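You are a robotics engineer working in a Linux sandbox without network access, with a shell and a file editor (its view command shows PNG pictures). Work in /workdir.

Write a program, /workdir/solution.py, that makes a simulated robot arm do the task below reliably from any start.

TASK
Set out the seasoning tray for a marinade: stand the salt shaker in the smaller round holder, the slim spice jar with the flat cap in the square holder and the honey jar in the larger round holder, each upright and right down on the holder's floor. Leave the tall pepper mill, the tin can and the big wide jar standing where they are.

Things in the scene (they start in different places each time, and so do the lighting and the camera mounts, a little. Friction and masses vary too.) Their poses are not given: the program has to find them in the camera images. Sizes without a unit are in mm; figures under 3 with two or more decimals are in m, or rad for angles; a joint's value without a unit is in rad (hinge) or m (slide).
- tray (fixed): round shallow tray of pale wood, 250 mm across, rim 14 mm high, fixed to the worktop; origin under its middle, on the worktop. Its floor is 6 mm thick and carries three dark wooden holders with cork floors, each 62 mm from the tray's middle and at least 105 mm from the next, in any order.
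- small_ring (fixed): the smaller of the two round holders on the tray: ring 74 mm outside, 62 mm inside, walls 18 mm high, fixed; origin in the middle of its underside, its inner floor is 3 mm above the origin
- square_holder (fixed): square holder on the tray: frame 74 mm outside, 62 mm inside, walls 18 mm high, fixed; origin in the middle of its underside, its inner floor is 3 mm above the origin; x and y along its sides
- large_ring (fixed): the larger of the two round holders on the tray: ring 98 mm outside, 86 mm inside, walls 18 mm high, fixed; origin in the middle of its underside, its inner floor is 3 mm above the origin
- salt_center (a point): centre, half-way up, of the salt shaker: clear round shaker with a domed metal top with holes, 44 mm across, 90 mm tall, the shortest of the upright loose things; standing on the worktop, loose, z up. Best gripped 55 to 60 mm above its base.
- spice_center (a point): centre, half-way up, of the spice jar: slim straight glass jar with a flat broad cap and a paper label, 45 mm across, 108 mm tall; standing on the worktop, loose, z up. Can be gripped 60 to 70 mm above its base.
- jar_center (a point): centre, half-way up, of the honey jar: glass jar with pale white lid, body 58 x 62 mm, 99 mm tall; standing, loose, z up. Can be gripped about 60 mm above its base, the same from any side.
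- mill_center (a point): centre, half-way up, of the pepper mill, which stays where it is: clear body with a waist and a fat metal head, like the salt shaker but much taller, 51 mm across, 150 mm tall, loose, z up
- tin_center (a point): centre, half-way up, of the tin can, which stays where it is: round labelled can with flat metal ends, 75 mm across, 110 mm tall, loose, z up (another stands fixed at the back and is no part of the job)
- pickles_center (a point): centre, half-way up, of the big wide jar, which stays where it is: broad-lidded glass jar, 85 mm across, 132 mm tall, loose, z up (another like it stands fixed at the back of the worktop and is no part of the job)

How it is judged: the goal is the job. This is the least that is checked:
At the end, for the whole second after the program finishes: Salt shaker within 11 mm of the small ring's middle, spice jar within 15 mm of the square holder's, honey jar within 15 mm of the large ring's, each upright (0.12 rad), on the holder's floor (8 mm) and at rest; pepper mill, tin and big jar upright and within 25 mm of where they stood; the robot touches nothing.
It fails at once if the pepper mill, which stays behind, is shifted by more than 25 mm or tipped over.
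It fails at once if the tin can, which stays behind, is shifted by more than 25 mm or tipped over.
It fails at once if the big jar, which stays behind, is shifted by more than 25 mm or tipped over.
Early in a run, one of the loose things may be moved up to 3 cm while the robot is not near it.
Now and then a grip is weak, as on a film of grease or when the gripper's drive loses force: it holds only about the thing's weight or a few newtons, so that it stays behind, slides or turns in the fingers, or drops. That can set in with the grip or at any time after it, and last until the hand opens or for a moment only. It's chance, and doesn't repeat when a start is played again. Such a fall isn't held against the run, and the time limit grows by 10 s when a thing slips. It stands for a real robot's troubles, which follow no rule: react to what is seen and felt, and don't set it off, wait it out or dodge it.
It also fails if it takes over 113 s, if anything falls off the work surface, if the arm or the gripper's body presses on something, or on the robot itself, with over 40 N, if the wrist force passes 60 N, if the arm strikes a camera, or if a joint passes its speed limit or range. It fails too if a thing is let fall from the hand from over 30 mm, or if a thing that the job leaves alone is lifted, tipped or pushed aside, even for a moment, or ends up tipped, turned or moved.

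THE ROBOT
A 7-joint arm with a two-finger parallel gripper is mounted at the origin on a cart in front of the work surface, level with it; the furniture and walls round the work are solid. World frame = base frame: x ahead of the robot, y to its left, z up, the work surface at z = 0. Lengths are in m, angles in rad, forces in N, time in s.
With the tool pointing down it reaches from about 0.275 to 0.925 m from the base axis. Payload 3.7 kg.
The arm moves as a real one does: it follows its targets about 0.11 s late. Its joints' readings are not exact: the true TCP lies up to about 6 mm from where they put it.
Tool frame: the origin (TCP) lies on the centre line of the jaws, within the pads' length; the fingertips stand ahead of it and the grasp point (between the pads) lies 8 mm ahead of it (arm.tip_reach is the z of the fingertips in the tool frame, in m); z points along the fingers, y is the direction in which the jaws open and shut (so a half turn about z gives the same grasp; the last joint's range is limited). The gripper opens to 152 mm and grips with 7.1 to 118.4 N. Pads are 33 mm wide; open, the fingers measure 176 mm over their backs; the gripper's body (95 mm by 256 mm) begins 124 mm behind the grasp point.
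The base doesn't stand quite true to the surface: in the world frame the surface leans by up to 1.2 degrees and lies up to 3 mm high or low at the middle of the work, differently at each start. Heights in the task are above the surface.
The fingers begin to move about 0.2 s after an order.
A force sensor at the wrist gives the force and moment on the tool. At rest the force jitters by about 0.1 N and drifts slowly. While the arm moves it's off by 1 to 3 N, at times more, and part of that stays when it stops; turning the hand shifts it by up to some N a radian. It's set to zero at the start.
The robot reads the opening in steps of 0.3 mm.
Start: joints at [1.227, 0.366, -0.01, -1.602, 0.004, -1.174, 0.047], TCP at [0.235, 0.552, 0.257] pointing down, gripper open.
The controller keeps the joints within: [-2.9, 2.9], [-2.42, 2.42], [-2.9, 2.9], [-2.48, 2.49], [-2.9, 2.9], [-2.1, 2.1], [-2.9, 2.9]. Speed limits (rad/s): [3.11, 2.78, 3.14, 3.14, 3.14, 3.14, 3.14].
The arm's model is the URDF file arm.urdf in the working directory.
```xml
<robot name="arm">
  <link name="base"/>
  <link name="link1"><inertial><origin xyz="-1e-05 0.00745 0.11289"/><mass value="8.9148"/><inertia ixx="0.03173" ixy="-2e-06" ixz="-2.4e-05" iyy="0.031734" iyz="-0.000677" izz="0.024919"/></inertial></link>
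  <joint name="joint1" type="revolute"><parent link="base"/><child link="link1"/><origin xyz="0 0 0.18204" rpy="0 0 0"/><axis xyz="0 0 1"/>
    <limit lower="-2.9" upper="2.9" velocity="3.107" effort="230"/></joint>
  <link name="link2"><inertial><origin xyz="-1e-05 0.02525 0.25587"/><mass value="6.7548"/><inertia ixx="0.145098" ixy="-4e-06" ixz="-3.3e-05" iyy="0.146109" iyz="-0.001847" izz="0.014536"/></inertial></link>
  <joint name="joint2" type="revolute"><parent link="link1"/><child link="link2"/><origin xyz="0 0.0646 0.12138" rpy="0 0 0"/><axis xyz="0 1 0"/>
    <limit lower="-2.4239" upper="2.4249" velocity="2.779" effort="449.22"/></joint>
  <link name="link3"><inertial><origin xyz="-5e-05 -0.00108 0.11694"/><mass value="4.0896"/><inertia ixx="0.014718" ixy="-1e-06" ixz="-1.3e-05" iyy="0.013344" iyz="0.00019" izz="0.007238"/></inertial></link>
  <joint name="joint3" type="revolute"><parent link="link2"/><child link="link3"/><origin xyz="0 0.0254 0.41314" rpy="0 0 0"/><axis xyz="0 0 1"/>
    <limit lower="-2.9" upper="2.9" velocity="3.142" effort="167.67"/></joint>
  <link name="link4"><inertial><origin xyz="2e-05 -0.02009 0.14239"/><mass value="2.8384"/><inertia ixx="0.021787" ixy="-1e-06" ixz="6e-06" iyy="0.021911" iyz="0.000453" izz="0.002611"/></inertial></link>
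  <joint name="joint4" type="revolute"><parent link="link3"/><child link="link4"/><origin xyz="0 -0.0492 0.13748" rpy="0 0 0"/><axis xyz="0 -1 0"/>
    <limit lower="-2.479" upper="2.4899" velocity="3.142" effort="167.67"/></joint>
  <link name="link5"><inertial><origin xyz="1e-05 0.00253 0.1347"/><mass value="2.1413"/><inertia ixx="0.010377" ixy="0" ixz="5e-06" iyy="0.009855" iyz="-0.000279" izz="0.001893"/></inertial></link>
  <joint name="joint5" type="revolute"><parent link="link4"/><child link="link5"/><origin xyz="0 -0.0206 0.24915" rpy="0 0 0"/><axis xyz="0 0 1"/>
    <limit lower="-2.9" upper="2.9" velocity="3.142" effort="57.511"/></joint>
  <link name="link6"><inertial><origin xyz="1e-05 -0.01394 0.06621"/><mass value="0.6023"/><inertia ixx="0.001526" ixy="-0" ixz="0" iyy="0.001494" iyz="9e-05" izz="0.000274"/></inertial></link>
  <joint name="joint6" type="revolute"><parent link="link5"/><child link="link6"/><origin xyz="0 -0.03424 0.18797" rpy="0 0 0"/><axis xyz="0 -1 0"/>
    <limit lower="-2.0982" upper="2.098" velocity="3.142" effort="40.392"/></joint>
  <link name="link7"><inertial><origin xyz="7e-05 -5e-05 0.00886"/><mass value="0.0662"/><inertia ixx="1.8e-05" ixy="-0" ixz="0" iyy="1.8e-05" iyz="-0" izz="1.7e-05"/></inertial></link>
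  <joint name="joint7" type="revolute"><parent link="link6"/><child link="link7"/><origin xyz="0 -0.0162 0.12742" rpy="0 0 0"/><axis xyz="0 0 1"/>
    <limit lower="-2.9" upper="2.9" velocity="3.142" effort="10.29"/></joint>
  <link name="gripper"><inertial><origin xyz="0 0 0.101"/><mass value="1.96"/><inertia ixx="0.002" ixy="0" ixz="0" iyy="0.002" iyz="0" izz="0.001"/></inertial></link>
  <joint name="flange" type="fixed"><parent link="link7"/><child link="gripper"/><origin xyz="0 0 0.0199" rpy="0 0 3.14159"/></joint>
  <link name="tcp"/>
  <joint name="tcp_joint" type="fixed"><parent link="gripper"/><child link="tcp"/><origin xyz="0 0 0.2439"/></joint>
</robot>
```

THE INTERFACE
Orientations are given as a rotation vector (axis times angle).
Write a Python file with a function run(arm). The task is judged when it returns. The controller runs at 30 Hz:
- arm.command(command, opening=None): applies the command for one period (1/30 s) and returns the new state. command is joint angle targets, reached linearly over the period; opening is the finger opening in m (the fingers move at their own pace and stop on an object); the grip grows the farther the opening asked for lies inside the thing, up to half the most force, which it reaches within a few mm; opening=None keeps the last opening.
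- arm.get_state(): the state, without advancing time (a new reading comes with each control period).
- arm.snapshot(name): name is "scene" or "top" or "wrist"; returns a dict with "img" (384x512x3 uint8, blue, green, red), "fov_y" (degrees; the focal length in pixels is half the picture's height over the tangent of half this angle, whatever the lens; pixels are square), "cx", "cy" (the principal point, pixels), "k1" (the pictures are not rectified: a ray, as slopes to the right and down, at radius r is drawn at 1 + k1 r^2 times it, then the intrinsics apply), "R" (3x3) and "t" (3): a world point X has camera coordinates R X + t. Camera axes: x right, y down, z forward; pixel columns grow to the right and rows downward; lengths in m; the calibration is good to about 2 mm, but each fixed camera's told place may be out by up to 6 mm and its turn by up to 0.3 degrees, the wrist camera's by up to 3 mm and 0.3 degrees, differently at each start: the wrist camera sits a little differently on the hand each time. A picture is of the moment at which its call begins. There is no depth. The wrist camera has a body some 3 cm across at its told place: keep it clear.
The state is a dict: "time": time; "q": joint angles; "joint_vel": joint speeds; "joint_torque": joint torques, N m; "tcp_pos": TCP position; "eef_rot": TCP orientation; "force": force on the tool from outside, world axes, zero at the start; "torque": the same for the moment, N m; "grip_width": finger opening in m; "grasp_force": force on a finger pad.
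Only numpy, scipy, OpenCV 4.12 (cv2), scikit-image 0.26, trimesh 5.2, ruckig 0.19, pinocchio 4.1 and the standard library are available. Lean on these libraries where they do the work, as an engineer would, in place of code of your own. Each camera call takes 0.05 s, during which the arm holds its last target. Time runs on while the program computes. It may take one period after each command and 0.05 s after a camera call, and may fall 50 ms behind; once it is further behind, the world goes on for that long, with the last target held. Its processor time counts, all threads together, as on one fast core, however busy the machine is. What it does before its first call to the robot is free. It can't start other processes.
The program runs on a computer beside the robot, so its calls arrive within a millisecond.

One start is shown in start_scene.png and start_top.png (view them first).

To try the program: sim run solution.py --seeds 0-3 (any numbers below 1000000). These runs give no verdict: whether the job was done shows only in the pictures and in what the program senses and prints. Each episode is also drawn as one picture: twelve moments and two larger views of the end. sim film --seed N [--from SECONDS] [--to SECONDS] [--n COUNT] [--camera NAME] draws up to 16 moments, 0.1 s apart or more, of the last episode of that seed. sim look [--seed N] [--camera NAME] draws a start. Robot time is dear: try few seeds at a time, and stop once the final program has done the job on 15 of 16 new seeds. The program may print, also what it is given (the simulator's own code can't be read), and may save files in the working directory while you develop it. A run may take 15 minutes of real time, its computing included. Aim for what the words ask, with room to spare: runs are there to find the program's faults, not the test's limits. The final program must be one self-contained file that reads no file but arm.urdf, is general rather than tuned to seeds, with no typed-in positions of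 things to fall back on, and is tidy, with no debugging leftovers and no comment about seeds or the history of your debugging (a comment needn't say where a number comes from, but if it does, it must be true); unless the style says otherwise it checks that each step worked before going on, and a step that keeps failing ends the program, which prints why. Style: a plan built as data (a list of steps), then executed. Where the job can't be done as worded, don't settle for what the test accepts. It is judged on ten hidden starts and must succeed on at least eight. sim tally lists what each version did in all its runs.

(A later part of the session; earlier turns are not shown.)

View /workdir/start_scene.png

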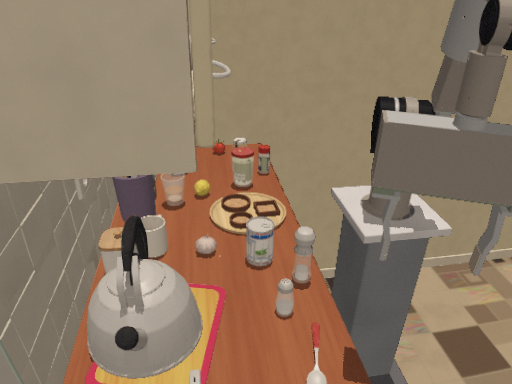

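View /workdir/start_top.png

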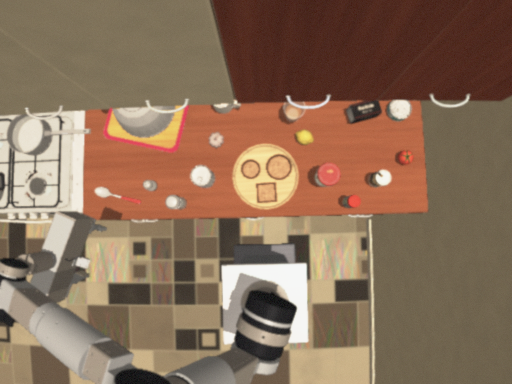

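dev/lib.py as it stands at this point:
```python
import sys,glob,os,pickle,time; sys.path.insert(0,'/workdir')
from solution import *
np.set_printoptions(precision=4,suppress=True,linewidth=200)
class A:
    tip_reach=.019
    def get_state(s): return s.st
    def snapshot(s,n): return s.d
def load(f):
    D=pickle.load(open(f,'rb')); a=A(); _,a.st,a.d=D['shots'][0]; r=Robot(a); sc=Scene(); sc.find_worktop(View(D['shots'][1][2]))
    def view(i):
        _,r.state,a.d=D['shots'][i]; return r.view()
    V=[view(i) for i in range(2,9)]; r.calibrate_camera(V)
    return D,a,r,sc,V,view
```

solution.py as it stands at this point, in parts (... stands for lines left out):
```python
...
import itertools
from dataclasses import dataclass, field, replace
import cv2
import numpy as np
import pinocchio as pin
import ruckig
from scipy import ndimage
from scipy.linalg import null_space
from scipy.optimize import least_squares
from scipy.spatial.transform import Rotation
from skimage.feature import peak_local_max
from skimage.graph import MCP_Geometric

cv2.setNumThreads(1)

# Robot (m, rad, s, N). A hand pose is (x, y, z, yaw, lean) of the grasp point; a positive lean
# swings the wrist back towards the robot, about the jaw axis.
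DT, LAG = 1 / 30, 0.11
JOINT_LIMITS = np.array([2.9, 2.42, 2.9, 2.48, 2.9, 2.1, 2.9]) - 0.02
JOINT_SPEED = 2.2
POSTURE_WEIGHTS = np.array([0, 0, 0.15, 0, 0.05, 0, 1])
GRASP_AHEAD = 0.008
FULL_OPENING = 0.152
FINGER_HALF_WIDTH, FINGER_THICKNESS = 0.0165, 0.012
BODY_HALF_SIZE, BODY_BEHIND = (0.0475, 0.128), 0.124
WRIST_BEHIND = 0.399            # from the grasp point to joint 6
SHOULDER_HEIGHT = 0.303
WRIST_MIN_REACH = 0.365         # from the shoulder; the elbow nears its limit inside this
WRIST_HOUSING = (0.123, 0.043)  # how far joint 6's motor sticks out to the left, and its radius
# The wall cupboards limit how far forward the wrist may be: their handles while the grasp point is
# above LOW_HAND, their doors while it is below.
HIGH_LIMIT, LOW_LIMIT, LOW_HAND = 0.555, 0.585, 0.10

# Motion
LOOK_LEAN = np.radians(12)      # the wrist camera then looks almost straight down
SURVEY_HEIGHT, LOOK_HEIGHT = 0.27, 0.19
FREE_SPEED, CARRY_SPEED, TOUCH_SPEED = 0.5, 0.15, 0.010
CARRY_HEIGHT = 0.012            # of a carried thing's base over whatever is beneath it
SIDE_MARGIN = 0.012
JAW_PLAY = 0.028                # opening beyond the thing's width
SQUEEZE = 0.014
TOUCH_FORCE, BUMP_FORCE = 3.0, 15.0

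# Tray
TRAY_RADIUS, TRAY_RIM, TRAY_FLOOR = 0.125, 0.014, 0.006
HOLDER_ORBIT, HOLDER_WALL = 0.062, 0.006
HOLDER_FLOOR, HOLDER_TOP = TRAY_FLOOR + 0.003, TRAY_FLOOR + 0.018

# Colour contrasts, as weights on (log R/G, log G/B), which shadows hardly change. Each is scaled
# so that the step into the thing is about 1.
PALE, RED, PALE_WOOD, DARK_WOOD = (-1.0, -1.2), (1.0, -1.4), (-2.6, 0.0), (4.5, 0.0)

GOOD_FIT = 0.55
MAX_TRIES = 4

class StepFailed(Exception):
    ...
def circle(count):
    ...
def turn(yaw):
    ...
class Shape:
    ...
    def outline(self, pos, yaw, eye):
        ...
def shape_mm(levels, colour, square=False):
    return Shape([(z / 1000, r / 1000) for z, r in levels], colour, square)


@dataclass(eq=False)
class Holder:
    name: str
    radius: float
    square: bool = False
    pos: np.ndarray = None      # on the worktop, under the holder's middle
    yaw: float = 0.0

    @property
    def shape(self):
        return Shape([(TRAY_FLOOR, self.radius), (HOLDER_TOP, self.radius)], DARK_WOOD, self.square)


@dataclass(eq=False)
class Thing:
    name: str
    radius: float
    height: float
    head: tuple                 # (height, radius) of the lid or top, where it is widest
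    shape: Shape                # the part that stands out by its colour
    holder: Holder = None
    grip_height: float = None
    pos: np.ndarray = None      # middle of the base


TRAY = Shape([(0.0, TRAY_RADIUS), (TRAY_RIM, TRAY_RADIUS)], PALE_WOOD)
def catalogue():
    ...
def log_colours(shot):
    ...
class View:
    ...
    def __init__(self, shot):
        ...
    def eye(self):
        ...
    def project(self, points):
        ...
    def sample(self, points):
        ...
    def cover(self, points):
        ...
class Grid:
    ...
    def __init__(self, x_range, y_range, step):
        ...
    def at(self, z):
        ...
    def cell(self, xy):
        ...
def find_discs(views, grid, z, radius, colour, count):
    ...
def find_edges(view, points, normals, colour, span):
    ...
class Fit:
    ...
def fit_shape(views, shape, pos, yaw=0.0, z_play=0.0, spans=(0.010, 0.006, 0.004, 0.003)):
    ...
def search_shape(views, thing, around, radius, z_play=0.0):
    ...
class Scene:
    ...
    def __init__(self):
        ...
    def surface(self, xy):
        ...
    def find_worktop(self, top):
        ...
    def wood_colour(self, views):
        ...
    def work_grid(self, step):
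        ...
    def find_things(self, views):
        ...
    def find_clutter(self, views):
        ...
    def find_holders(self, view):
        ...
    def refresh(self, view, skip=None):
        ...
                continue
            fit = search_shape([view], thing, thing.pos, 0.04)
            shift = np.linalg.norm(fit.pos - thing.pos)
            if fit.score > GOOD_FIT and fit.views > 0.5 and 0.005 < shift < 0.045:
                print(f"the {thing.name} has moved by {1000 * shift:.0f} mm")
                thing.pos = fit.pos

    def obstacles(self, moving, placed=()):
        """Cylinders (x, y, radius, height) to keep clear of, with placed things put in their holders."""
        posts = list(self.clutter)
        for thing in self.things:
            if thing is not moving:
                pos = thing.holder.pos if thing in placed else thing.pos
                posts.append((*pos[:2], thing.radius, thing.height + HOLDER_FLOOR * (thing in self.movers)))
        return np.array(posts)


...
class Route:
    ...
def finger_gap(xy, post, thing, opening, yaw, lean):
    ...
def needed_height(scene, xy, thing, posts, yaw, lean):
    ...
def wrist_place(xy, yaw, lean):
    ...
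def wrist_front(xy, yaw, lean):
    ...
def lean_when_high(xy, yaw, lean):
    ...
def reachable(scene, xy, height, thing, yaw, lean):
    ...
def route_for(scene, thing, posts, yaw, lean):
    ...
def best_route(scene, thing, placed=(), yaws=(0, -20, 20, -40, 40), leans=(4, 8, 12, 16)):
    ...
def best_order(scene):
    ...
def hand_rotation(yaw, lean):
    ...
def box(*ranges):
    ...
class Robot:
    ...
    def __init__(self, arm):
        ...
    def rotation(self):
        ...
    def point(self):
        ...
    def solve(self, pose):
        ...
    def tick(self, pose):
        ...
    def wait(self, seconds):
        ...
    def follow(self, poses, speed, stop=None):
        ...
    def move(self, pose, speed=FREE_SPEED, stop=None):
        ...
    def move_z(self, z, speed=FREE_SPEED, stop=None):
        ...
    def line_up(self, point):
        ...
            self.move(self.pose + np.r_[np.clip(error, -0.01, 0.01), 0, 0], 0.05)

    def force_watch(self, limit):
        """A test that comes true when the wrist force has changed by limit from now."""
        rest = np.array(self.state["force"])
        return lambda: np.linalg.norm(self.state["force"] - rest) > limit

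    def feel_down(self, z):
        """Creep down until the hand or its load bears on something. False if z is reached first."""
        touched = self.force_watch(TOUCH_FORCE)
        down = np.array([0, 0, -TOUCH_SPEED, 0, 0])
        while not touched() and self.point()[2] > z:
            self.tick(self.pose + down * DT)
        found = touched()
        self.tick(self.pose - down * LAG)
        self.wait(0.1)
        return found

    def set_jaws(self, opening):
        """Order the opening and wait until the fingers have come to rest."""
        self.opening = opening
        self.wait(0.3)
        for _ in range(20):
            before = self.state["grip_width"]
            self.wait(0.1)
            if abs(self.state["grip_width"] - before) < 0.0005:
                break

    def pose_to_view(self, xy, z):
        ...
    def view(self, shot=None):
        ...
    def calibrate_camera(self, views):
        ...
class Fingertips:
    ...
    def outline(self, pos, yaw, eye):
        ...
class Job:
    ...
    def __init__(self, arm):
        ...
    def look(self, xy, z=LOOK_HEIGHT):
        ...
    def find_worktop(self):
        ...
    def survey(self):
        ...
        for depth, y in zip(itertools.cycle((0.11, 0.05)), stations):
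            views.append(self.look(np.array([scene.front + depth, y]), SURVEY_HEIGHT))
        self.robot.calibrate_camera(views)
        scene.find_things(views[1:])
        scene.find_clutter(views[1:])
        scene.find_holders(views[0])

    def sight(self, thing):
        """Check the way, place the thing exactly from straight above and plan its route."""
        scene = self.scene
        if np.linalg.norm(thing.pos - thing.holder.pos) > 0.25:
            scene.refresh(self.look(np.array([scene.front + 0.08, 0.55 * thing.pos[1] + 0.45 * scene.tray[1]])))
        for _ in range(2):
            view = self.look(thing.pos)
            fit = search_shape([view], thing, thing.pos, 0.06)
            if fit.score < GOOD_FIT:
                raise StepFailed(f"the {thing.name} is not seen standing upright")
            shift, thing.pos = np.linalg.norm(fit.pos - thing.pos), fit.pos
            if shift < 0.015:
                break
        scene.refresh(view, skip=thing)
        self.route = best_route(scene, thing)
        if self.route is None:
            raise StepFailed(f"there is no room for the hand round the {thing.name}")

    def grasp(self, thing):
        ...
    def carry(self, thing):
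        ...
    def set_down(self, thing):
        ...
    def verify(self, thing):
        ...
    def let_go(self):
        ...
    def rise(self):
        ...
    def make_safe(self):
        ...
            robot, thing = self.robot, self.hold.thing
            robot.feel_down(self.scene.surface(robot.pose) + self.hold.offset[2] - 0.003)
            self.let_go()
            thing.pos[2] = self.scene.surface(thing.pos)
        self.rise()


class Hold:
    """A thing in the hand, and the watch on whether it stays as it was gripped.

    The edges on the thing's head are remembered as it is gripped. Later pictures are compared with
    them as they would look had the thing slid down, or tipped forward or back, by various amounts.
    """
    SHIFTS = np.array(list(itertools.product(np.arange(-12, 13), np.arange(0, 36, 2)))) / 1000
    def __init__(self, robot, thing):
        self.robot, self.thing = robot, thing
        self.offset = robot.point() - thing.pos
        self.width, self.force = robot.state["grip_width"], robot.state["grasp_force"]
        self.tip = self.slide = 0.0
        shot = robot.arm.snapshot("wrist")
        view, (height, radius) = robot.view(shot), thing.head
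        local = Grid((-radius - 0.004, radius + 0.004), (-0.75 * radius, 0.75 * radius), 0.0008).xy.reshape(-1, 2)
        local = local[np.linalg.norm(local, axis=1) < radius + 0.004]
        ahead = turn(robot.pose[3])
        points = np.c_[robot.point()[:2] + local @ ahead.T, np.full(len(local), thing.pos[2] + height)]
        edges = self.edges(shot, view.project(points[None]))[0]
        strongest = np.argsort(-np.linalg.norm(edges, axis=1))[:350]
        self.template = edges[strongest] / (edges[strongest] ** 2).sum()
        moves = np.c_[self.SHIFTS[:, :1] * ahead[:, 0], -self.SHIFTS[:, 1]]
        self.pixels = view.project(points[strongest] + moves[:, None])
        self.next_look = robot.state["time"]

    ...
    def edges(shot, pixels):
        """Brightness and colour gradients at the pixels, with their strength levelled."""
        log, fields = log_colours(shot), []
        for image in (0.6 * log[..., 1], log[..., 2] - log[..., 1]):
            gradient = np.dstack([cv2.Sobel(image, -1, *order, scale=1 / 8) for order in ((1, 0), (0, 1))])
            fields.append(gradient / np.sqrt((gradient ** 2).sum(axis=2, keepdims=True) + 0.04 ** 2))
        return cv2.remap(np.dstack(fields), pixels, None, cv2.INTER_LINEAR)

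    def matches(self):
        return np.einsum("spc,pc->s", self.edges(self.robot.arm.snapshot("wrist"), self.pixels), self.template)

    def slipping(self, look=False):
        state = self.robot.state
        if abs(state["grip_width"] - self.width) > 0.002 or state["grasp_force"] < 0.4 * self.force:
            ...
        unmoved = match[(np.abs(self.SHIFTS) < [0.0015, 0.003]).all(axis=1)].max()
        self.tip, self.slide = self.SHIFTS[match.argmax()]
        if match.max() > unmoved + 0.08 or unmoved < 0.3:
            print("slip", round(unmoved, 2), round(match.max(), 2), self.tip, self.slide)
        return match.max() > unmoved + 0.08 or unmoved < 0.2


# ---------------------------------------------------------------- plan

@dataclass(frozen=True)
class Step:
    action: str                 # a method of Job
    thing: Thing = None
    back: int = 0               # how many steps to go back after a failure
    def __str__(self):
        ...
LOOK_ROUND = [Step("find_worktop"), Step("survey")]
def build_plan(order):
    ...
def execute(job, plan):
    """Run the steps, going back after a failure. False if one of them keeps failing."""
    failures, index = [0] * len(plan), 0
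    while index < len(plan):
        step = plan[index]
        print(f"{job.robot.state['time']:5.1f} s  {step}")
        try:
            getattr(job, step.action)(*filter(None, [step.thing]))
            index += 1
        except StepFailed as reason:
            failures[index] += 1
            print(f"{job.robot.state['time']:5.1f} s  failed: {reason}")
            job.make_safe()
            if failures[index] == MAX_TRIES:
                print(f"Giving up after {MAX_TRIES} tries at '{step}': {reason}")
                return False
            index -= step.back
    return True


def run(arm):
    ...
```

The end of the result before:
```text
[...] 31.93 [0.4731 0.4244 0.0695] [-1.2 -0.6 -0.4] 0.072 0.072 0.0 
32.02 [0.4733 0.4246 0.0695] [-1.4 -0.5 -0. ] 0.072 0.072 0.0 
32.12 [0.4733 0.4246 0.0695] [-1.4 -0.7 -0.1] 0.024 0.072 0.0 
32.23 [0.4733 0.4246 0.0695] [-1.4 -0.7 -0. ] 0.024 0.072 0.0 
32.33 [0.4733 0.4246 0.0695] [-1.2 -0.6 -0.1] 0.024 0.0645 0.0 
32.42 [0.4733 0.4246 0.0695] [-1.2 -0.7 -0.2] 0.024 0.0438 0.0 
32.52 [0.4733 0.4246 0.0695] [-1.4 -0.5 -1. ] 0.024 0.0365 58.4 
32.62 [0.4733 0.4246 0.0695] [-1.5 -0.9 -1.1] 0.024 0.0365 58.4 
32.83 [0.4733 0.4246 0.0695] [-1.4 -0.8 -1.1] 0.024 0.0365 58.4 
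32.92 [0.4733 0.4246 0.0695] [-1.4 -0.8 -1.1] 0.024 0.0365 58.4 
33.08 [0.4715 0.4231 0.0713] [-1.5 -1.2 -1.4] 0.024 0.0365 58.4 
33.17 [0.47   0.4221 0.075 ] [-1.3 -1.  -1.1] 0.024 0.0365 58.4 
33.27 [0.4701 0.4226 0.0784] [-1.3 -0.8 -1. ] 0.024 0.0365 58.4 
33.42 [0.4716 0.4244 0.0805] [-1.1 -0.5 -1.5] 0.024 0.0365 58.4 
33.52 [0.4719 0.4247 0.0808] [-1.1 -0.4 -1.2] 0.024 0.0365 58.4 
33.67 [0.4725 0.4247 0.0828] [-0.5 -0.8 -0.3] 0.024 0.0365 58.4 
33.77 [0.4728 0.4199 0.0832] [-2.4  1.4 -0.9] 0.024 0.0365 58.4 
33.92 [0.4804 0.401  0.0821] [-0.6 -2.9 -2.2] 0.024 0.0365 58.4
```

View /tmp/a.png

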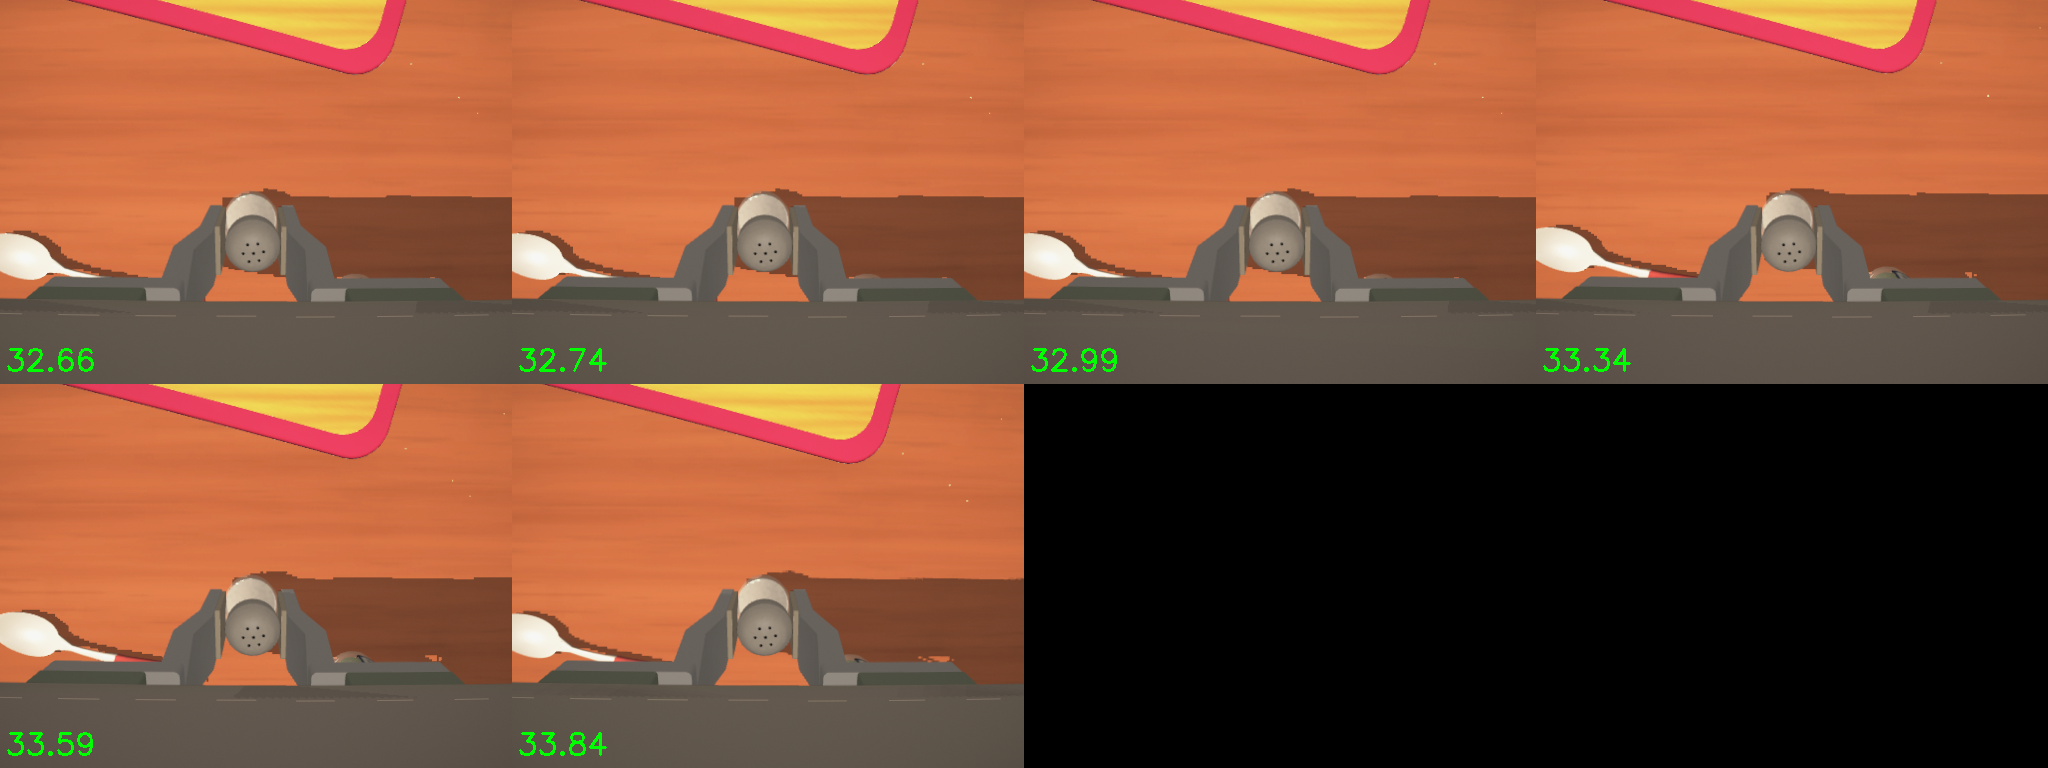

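```bash
cd /workdir; python3 - <<'E'
exec(open('dev/ed.py').read())
rep("FREE_SPEED, CARRY_SPEED, TOUCH_SPEED = 0.5, 0.15, 0.010","FREE_SPEED, CARRY_SPEED = 0.5, 0.15\nFEEL_SPEED, TOUCH_SPEED = 0.009, 0.005      # where contact is possible, and where it is expected")
rep("TOUCH_FORCE, BUMP_FORCE = 3.0, 15.0","TOUCH_FORCE, BUMP_FORCE = 3.5, 15.0")
rep("SQUEEZE = 0.014","SQUEEZE = 0.020                 # how far inside the thing the jaws are sent")
between("    def feel_down(","    def set_jaws(",'''    def feel_down(self, expected, beyond):
        """Creep down until the hand's load bears on something. False if it goes beyond without that."""
        touched = self.force_watch(TOUCH_FORCE)
        while not touched() and self.point()[2] > expected - beyond:
            speed = TOUCH_SPEED if self.point()[2] < expected + 0.005 else FEEL_SPEED
            self.tick(self.pose - UP * speed * DT)
        found = touched()
        self.tick(self.pose + UP * 0.0012)
        self.wait(0.1)
        return found

''')
rep("DT, LAG = 1 / 30, 0.11\n","DT = 1 / 30\nUP = np.array([0, 0, 1, 0, 0])\n")
rep("    pos: np.ndarray = None      # middle of the base\n","    pos: np.ndarray = None      # middle of the base\n    seated: bool = False        # seen standing in its holder\n")
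rep("    def obstacles(",'''    def is_bare(self, xy, thing):
        """Whether the thing could be stood on the open worktop at xy."""
        posts = np.vstack([self.obstacles(thing), [*self.tray[:2], TRAY_RADIUS, HOLDER_TOP]])
        return (np.linalg.norm(posts[:, :2] - xy[:2], axis=1) - posts[:, 2]).min() > thing.radius

    def obstacles(''')
between("    def sight(","class Hold:",'''    def locate(self, thing):
        """Place the thing exactly, from straight above, and see whether it stands in its holder."""
        for _ in range(2):
            view = self.look(thing.pos)
            fit = search_shape([view], thing, thing.pos, 0.07)
            if fit.score < GOOD_FIT:
                raise StepFailed(f"the {thing.name} is not seen standing upright")
            shift, thing.pos = np.linalg.norm(fit.pos - thing.pos), fit.pos
            if shift < 0.015:
                break
        self.scene.refresh(view, skip=thing)
        holder = thing.holder
        miss, height = np.linalg.norm((thing.pos - holder.pos)[:2]), thing.pos[2] - holder.pos[2]
        thing.seated = miss < holder.radius - HOLDER_WALL - thing.radius - 0.001 and height < SEATED_BELOW
        if thing.seated:
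            print(f"the {thing.name} stands {1000 * miss:.1f} mm from the middle of the {holder.name}")

    def sight(self, thing):
        """Look over the way and at the thing, and plan its route."""
        scene = self.scene
        if np.linalg.norm(thing.pos - thing.holder.pos) > 0.25:
            scene.refresh(self.look(np.array([scene.front + 0.08, 0.55 * thing.pos[1] + 0.45 * scene.tray[1]])))
        self.locate(thing)
        self.route = best_route(scene, thing)
        if self.route is None and not thing.seated:
            raise StepFailed(f"there is no room for the hand round the {thing.name}")

    def grasp(self, thing):
        robot, route = self.robot, self.route
        point = thing.pos + [0, 0, thing.grip_height]
        robot.opening = 2 * thing.radius + JAW_PLAY
        robot.move(np.r_[point[:2], robot.pose[2], route.yaw, lean_when_high(point[:2], route.yaw, route.lean)])
        robot.wait(0.2)
        way = [np.r_[point[:2], max(LOW_HAND, point[2]), robot.pose[3:]], np.r_[point, route.yaw, route.lean]]
        if not robot.follow(way, CARRY_SPEED, robot.force_watch(BUMP_FORCE)):
            raise StepFailed(f"the hand met something on its way down to the {thing.name}")
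        robot.line_up(point)
        self.hold = Hold(robot, thing)
        if self.hold.lost:
            raise StepFailed(f"the fingers did not close on the {thing.name}")

    def way(self):
        """The hand poses along the route."""
        route = self.route
        path = route.path + self.hold.offset
        path[:, 2] += [self.scene.surface(p) for p in path]
        return np.c_[path, np.tile([route.yaw, route.lean], (len(path), 1))]

    def carry(self, thing):
        robot, hold, way = self.robot, self.hold, self.way()
        bumped = robot.force_watch(BUMP_FORCE)
        way[0, 2] = max(way[0, 2], robot.pose[2] + CARRY_HEIGHT)
        for part in (way[:1], way[1:]):
            arrived = robot.follow(part, CARRY_SPEED, lambda: bumped() or hold.slipping())
            robot.wait(0.15)
            if not arrived or hold.slipping(look=True):
                raise StepFailed(f"the {thing.name} " + ("met something" if bumped() else "slipped"))

    def set_down(self, thing):
        """Feel for the holder's floor; if the thing lands on the wall instead, try a little aside."""
        robot, hold = self.robot, self.hold
        seat, above = thing.holder.pos + [0, 0, HOLDER_FLOOR] + hold.offset, robot.pose[2]
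        for aside in np.vstack([np.zeros(2), 0.005 * circle(4)]):
            robot.line_up(np.r_[seat[:2] + aside, robot.point()[2]])
            robot.feel_down(seat[2] + hold.slide, 0.012)
            hold.measure()
            print("rest", round(1000 * (hold.base()[2] - thing.holder.pos[2] - HOLDER_FLOOR), 1), hold.slide)
            if hold.lost or hold.base()[2] - thing.holder.pos[2] < SEATED_BELOW:
                self.let_go()
                return
            robot.move_z(above + hold.slide, CARRY_SPEED)
        raise StepFailed(f"the {thing.name} does not go into the {thing.holder.name}")

    def verify(self, thing):
        self.locate(thing)
        if not thing.seated:
            raise StepFailed(f"the {thing.name} is not down in the middle of the {thing.holder.name}")

    def let_go(self):
        thing = self.hold.thing
        thing.pos = self.hold.base()
        ground = self.scene.surface(thing.pos)
        if self.scene.is_bare(thing.pos, thing):
            thing.pos[2] = ground
        elif self.hold.lost or thing.pos[2] < ground + SEATED_BELOW:
            thing.pos[2] = ground + HOLDER_FLOOR
        self.robot.set_jaws(2 * thing.radius + JAW_PLAY - 0.006)
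        self.hold = None
        self.rise()

    def rise(self):
        robot = self.robot
        x, y, z, yaw, lean = robot.pose
        lean = lean_when_high(robot.pose[:2], yaw, lean)
        tops = (LOW_HAND, self.scene.surface(robot.pose) + LOOK_HEIGHT)
        robot.follow([[x, y, max(z, top), yaw, lean] for top in tops], 0.25)

    def reach_level_ground(self):
        """Take a slipping thing along its route to the nearest place where it can stand."""
        robot, hold, way = self.robot, self.hold, self.way()
        here = np.linalg.norm(way[:, :3] - robot.pose[:3], axis=1).argmin()
        level = [i for i, p in enumerate(way) if self.scene.is_bare(p, hold.thing)]
        there = min(level + [len(way) - 1], key=lambda i: np.linalg.norm(way[i, :2] - way[here, :2]))
        if np.linalg.norm(way[there, :2] - way[here, :2]) < 0.005:
            return
        slide = hold.slide
        robot.move_z(robot.pose[2] + min(slide, 0.012), CARRY_SPEED)
        robot.wait(0.15)
        hold.measure()
        if hold.slide > slide + 0.003 and not hold.lost:
            robot.move_z(robot.pose[2] - hold.slide, 0.04, robot.force_watch(TOUCH_FORCE))
            hold.grip_afresh()
        if not hold.lost:
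            stretch = way[np.linspace(here, there, abs(there - here) + 1).round().astype(int)]
            robot.follow(stretch + UP * hold.slide, 0.08, robot.force_watch(BUMP_FORCE))
            robot.wait(0.15)
            hold.measure()

    def make_safe(self):
        """After a failed step: stand down whatever is in the hand and lift the hand clear."""
        robot, hold = self.robot, self.hold
        if hold:
            hold.measure()
            if not hold.lost and not self.scene.is_bare(robot.pose, hold.thing):
                self.reach_level_ground()
            if not hold.lost:
                ground = self.scene.surface(robot.pose) + hold.offset[2] + hold.slide
                if self.scene.is_bare(robot.pose, hold.thing):
                    robot.move_z(min(robot.pose[2], ground + CARRY_HEIGHT), 0.1, robot.force_watch(TOUCH_FORCE))
                else:
                    ground += HOLDER_FLOOR
                robot.feel_down(ground, 0.006)
            self.let_go()
        self.rise()


''')
rep("HOLDER_FLOOR, HOLDER_TOP = TRAY_FLOOR + 0.003, TRAY_FLOOR + 0.018\n","HOLDER_FLOOR, HOLDER_TOP = TRAY_FLOOR + 0.003, TRAY_FLOOR + 0.018\nSEATED_BELOW = HOLDER_FLOOR + 0.008          # a base this low is on a holder's floor, not on its wall\n")
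between("        self.robot, self.thing = robot, thing\n","        shot = robot.arm",'''        self.robot, self.thing = robot, thing
        robot.set_jaws(2 * thing.radius - SQUEEZE)
        self.offset = robot.point() - thing.pos
        self.width, self.force = robot.state["grip_width"], robot.state["grasp_force"]
        self.tip = self.slide = 0.0
''')
between("    def matches(self):","# ---------------------------------------------------------------- plan",'''    @property
    def lost(self):
        return abs(self.robot.state["grip_width"] - 2 * self.thing.radius) > 0.014

    def base(self):
        return self.robot.point() - self.offset - [0, 0, self.slide]

    def measure(self):
        """Update how far the thing has tipped and slid. True if it is not as it was gripped."""
        self.next_look = self.robot.state["time"] + 0.25
        match = np.einsum("spc,pc->s", self.edges(self.robot.arm.snapshot("wrist"), self.pixels), self.template)
        unmoved = match[(np.abs(self.SHIFTS) < [0.0015, 0.003]).all(axis=1)].max()
        moved = match.max() > unmoved + 0.08 or unmoved < 0.2
        self.tip, self.slide = self.SHIFTS[match.argmax()] if moved else (0.0, 0.0)
        if moved or unmoved < 0.5:
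            print("slip", round(unmoved, 2), round(match.max(), 2), self.tip, self.slide)
        return moved

    def slipping(self, look=False):
        state = self.robot.state
        if abs(state["grip_width"] - self.width) > 0.002 or state["grasp_force"] < 0.4 * self.force:
            return True
        return (look or state["time"] >= self.next_look) and self.measure()

    def grip_afresh(self):
        self.robot.set_jaws(self.robot.state["grip_width"] + 0.006)
        self.robot.set_jaws(2 * self.thing.radius - SQUEEZE)
        self.measure()


''')
rep("""        step = plan[index]
""","""        step = plan[index]
        if step.thing and step.thing.seated:
            index += 1
            continue
""")
save()
E
cat > dev/lay.py <<'E'
from lib import *
import solution
D,a,r,sc,V,view=load('data/run_14077.pkl'); print([(f.pos.round(4),round(f.score,2)) for f in sc.find_things(V[1:])],sc.plane); sc.find_clutter(V[1:]); sc.find_holders(V[0]); print(np.array(sc.clutter)[:12],len(sc.clutter),sc.front,sc.ends)
rng=np.random.default_rng(0); S=np.array([(.468,.43),(.385,.315),(.482,.228),(.48,-.23),(.385,-.32),(.467,-.43)]); H=[];tt=[]
for k in range(40):
    P=S[rng.permutation(6)]+rng.uniform(-.012,.012,(6,2)); P[rng.integers(6)]+=.025*circle(12)[rng.integers(12)]
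    for t,p in zip(sc.things,P): t.pos=np.r_[max(p[0],.37),p[1],0]
    sc.tray=np.array([.482,0,0])+rng.uniform(-.015,.015,3); th=np.pi+rng.uniform(-.3,.3)
    for t,i in zip(sc.movers,rng.permutation(3)): t.holder.pos=sc.tray+.062*np.array([np.cos(th+i*2.094),np.sin(th+i*2.094),0])
    t0=time.time(); o=best_order(sc); t1=time.time()
    for t in o:
        R=best_route(sc,t); H.append((R.path[:,2].max(),R.cost,np.degrees(R.yaw),np.degrees(R.lean)) if R else (9,9,0,0))
        if H[-1][0]>.05: print(k,t.name,t.pos,t.holder.pos,np.array(H[-1]))
        t.pos=t.holder.pos.copy()
    tt.append((t1-t0,time.time()-t1))
H=np.array(H); print((H[:,0]>.05).mean(),(H[:,0]>.09).mean(),np.mean(tt,0))
E
python3 dev/lay.py
```

```text
[(array([0.3685, 0.322 , 0.0031]), 0.8), (array([ 0.4669,  0.4261, -0.0008]), 0.95), (array([ 0.466 , -0.426 , -0.0038]), 0.74), (array([ 0.4848, -0.2356, -0.0074]), 0.68), (array([0.4896, 0.217 , 0.001 ]), 0.82), (array([ 0.3848, -0.3208, -0.0037]), 0.93)] [ 0.0014 -0.0071  0.0072]
[[ 0.646   0.366   0.0423  0.0903]
 [ 0.646   0.418   0.0293  0.0591]
 [ 0.63    0.168   0.0273  0.0544]
 [ 0.626  -0.168   0.0271  0.0538]
 [ 0.438   0.612   0.0227  0.0433]
 [ 0.646   0.454   0.0201  0.037 ]
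 [ 0.646   0.54    0.017   0.0296]
 [ 0.444   0.638   0.0147  0.024 ]
 [ 0.646   0.478   0.0147  0.024 ]
 [ 0.594   0.34    0.0138  0.0218]
 [ 0.632   0.506   0.0119  0.0175]
 [ 0.646   0.56    0.0119  0.0175]] 49 0.33200000000000013 [-0.64   0.696]
3 salt shaker [ 0.4598 -0.4194  0.    ] [ 0.5109  0.0619 -0.0001] [ 0.0658  1.6077  0.     16.    ]
13 salt shaker [0.4794 0.4301 0.    ] [ 0.5095  0.0531 -0.0023] [ 0.0664  1.4049  0.     12.    ]
19 salt shaker [ 0.4691 -0.419   0.    ] [0.5202 0.0444 0.0023] [ 0.0658  1.5582  0.     16.    ]
25 salt shaker [ 0.4673 -0.4373  0.    ] [ 0.4192  0.0071 -0.0058] [0.122  1.5484 0.     4.    ]
34 salt shaker [ 0.4755 -0.4388  0.    ] [0.5167 0.0493 0.002 ] [0.122 1.603 0.    8.   ]
0.041666666666666664 0.016666666666666666 [0.6553 0.5177]
```

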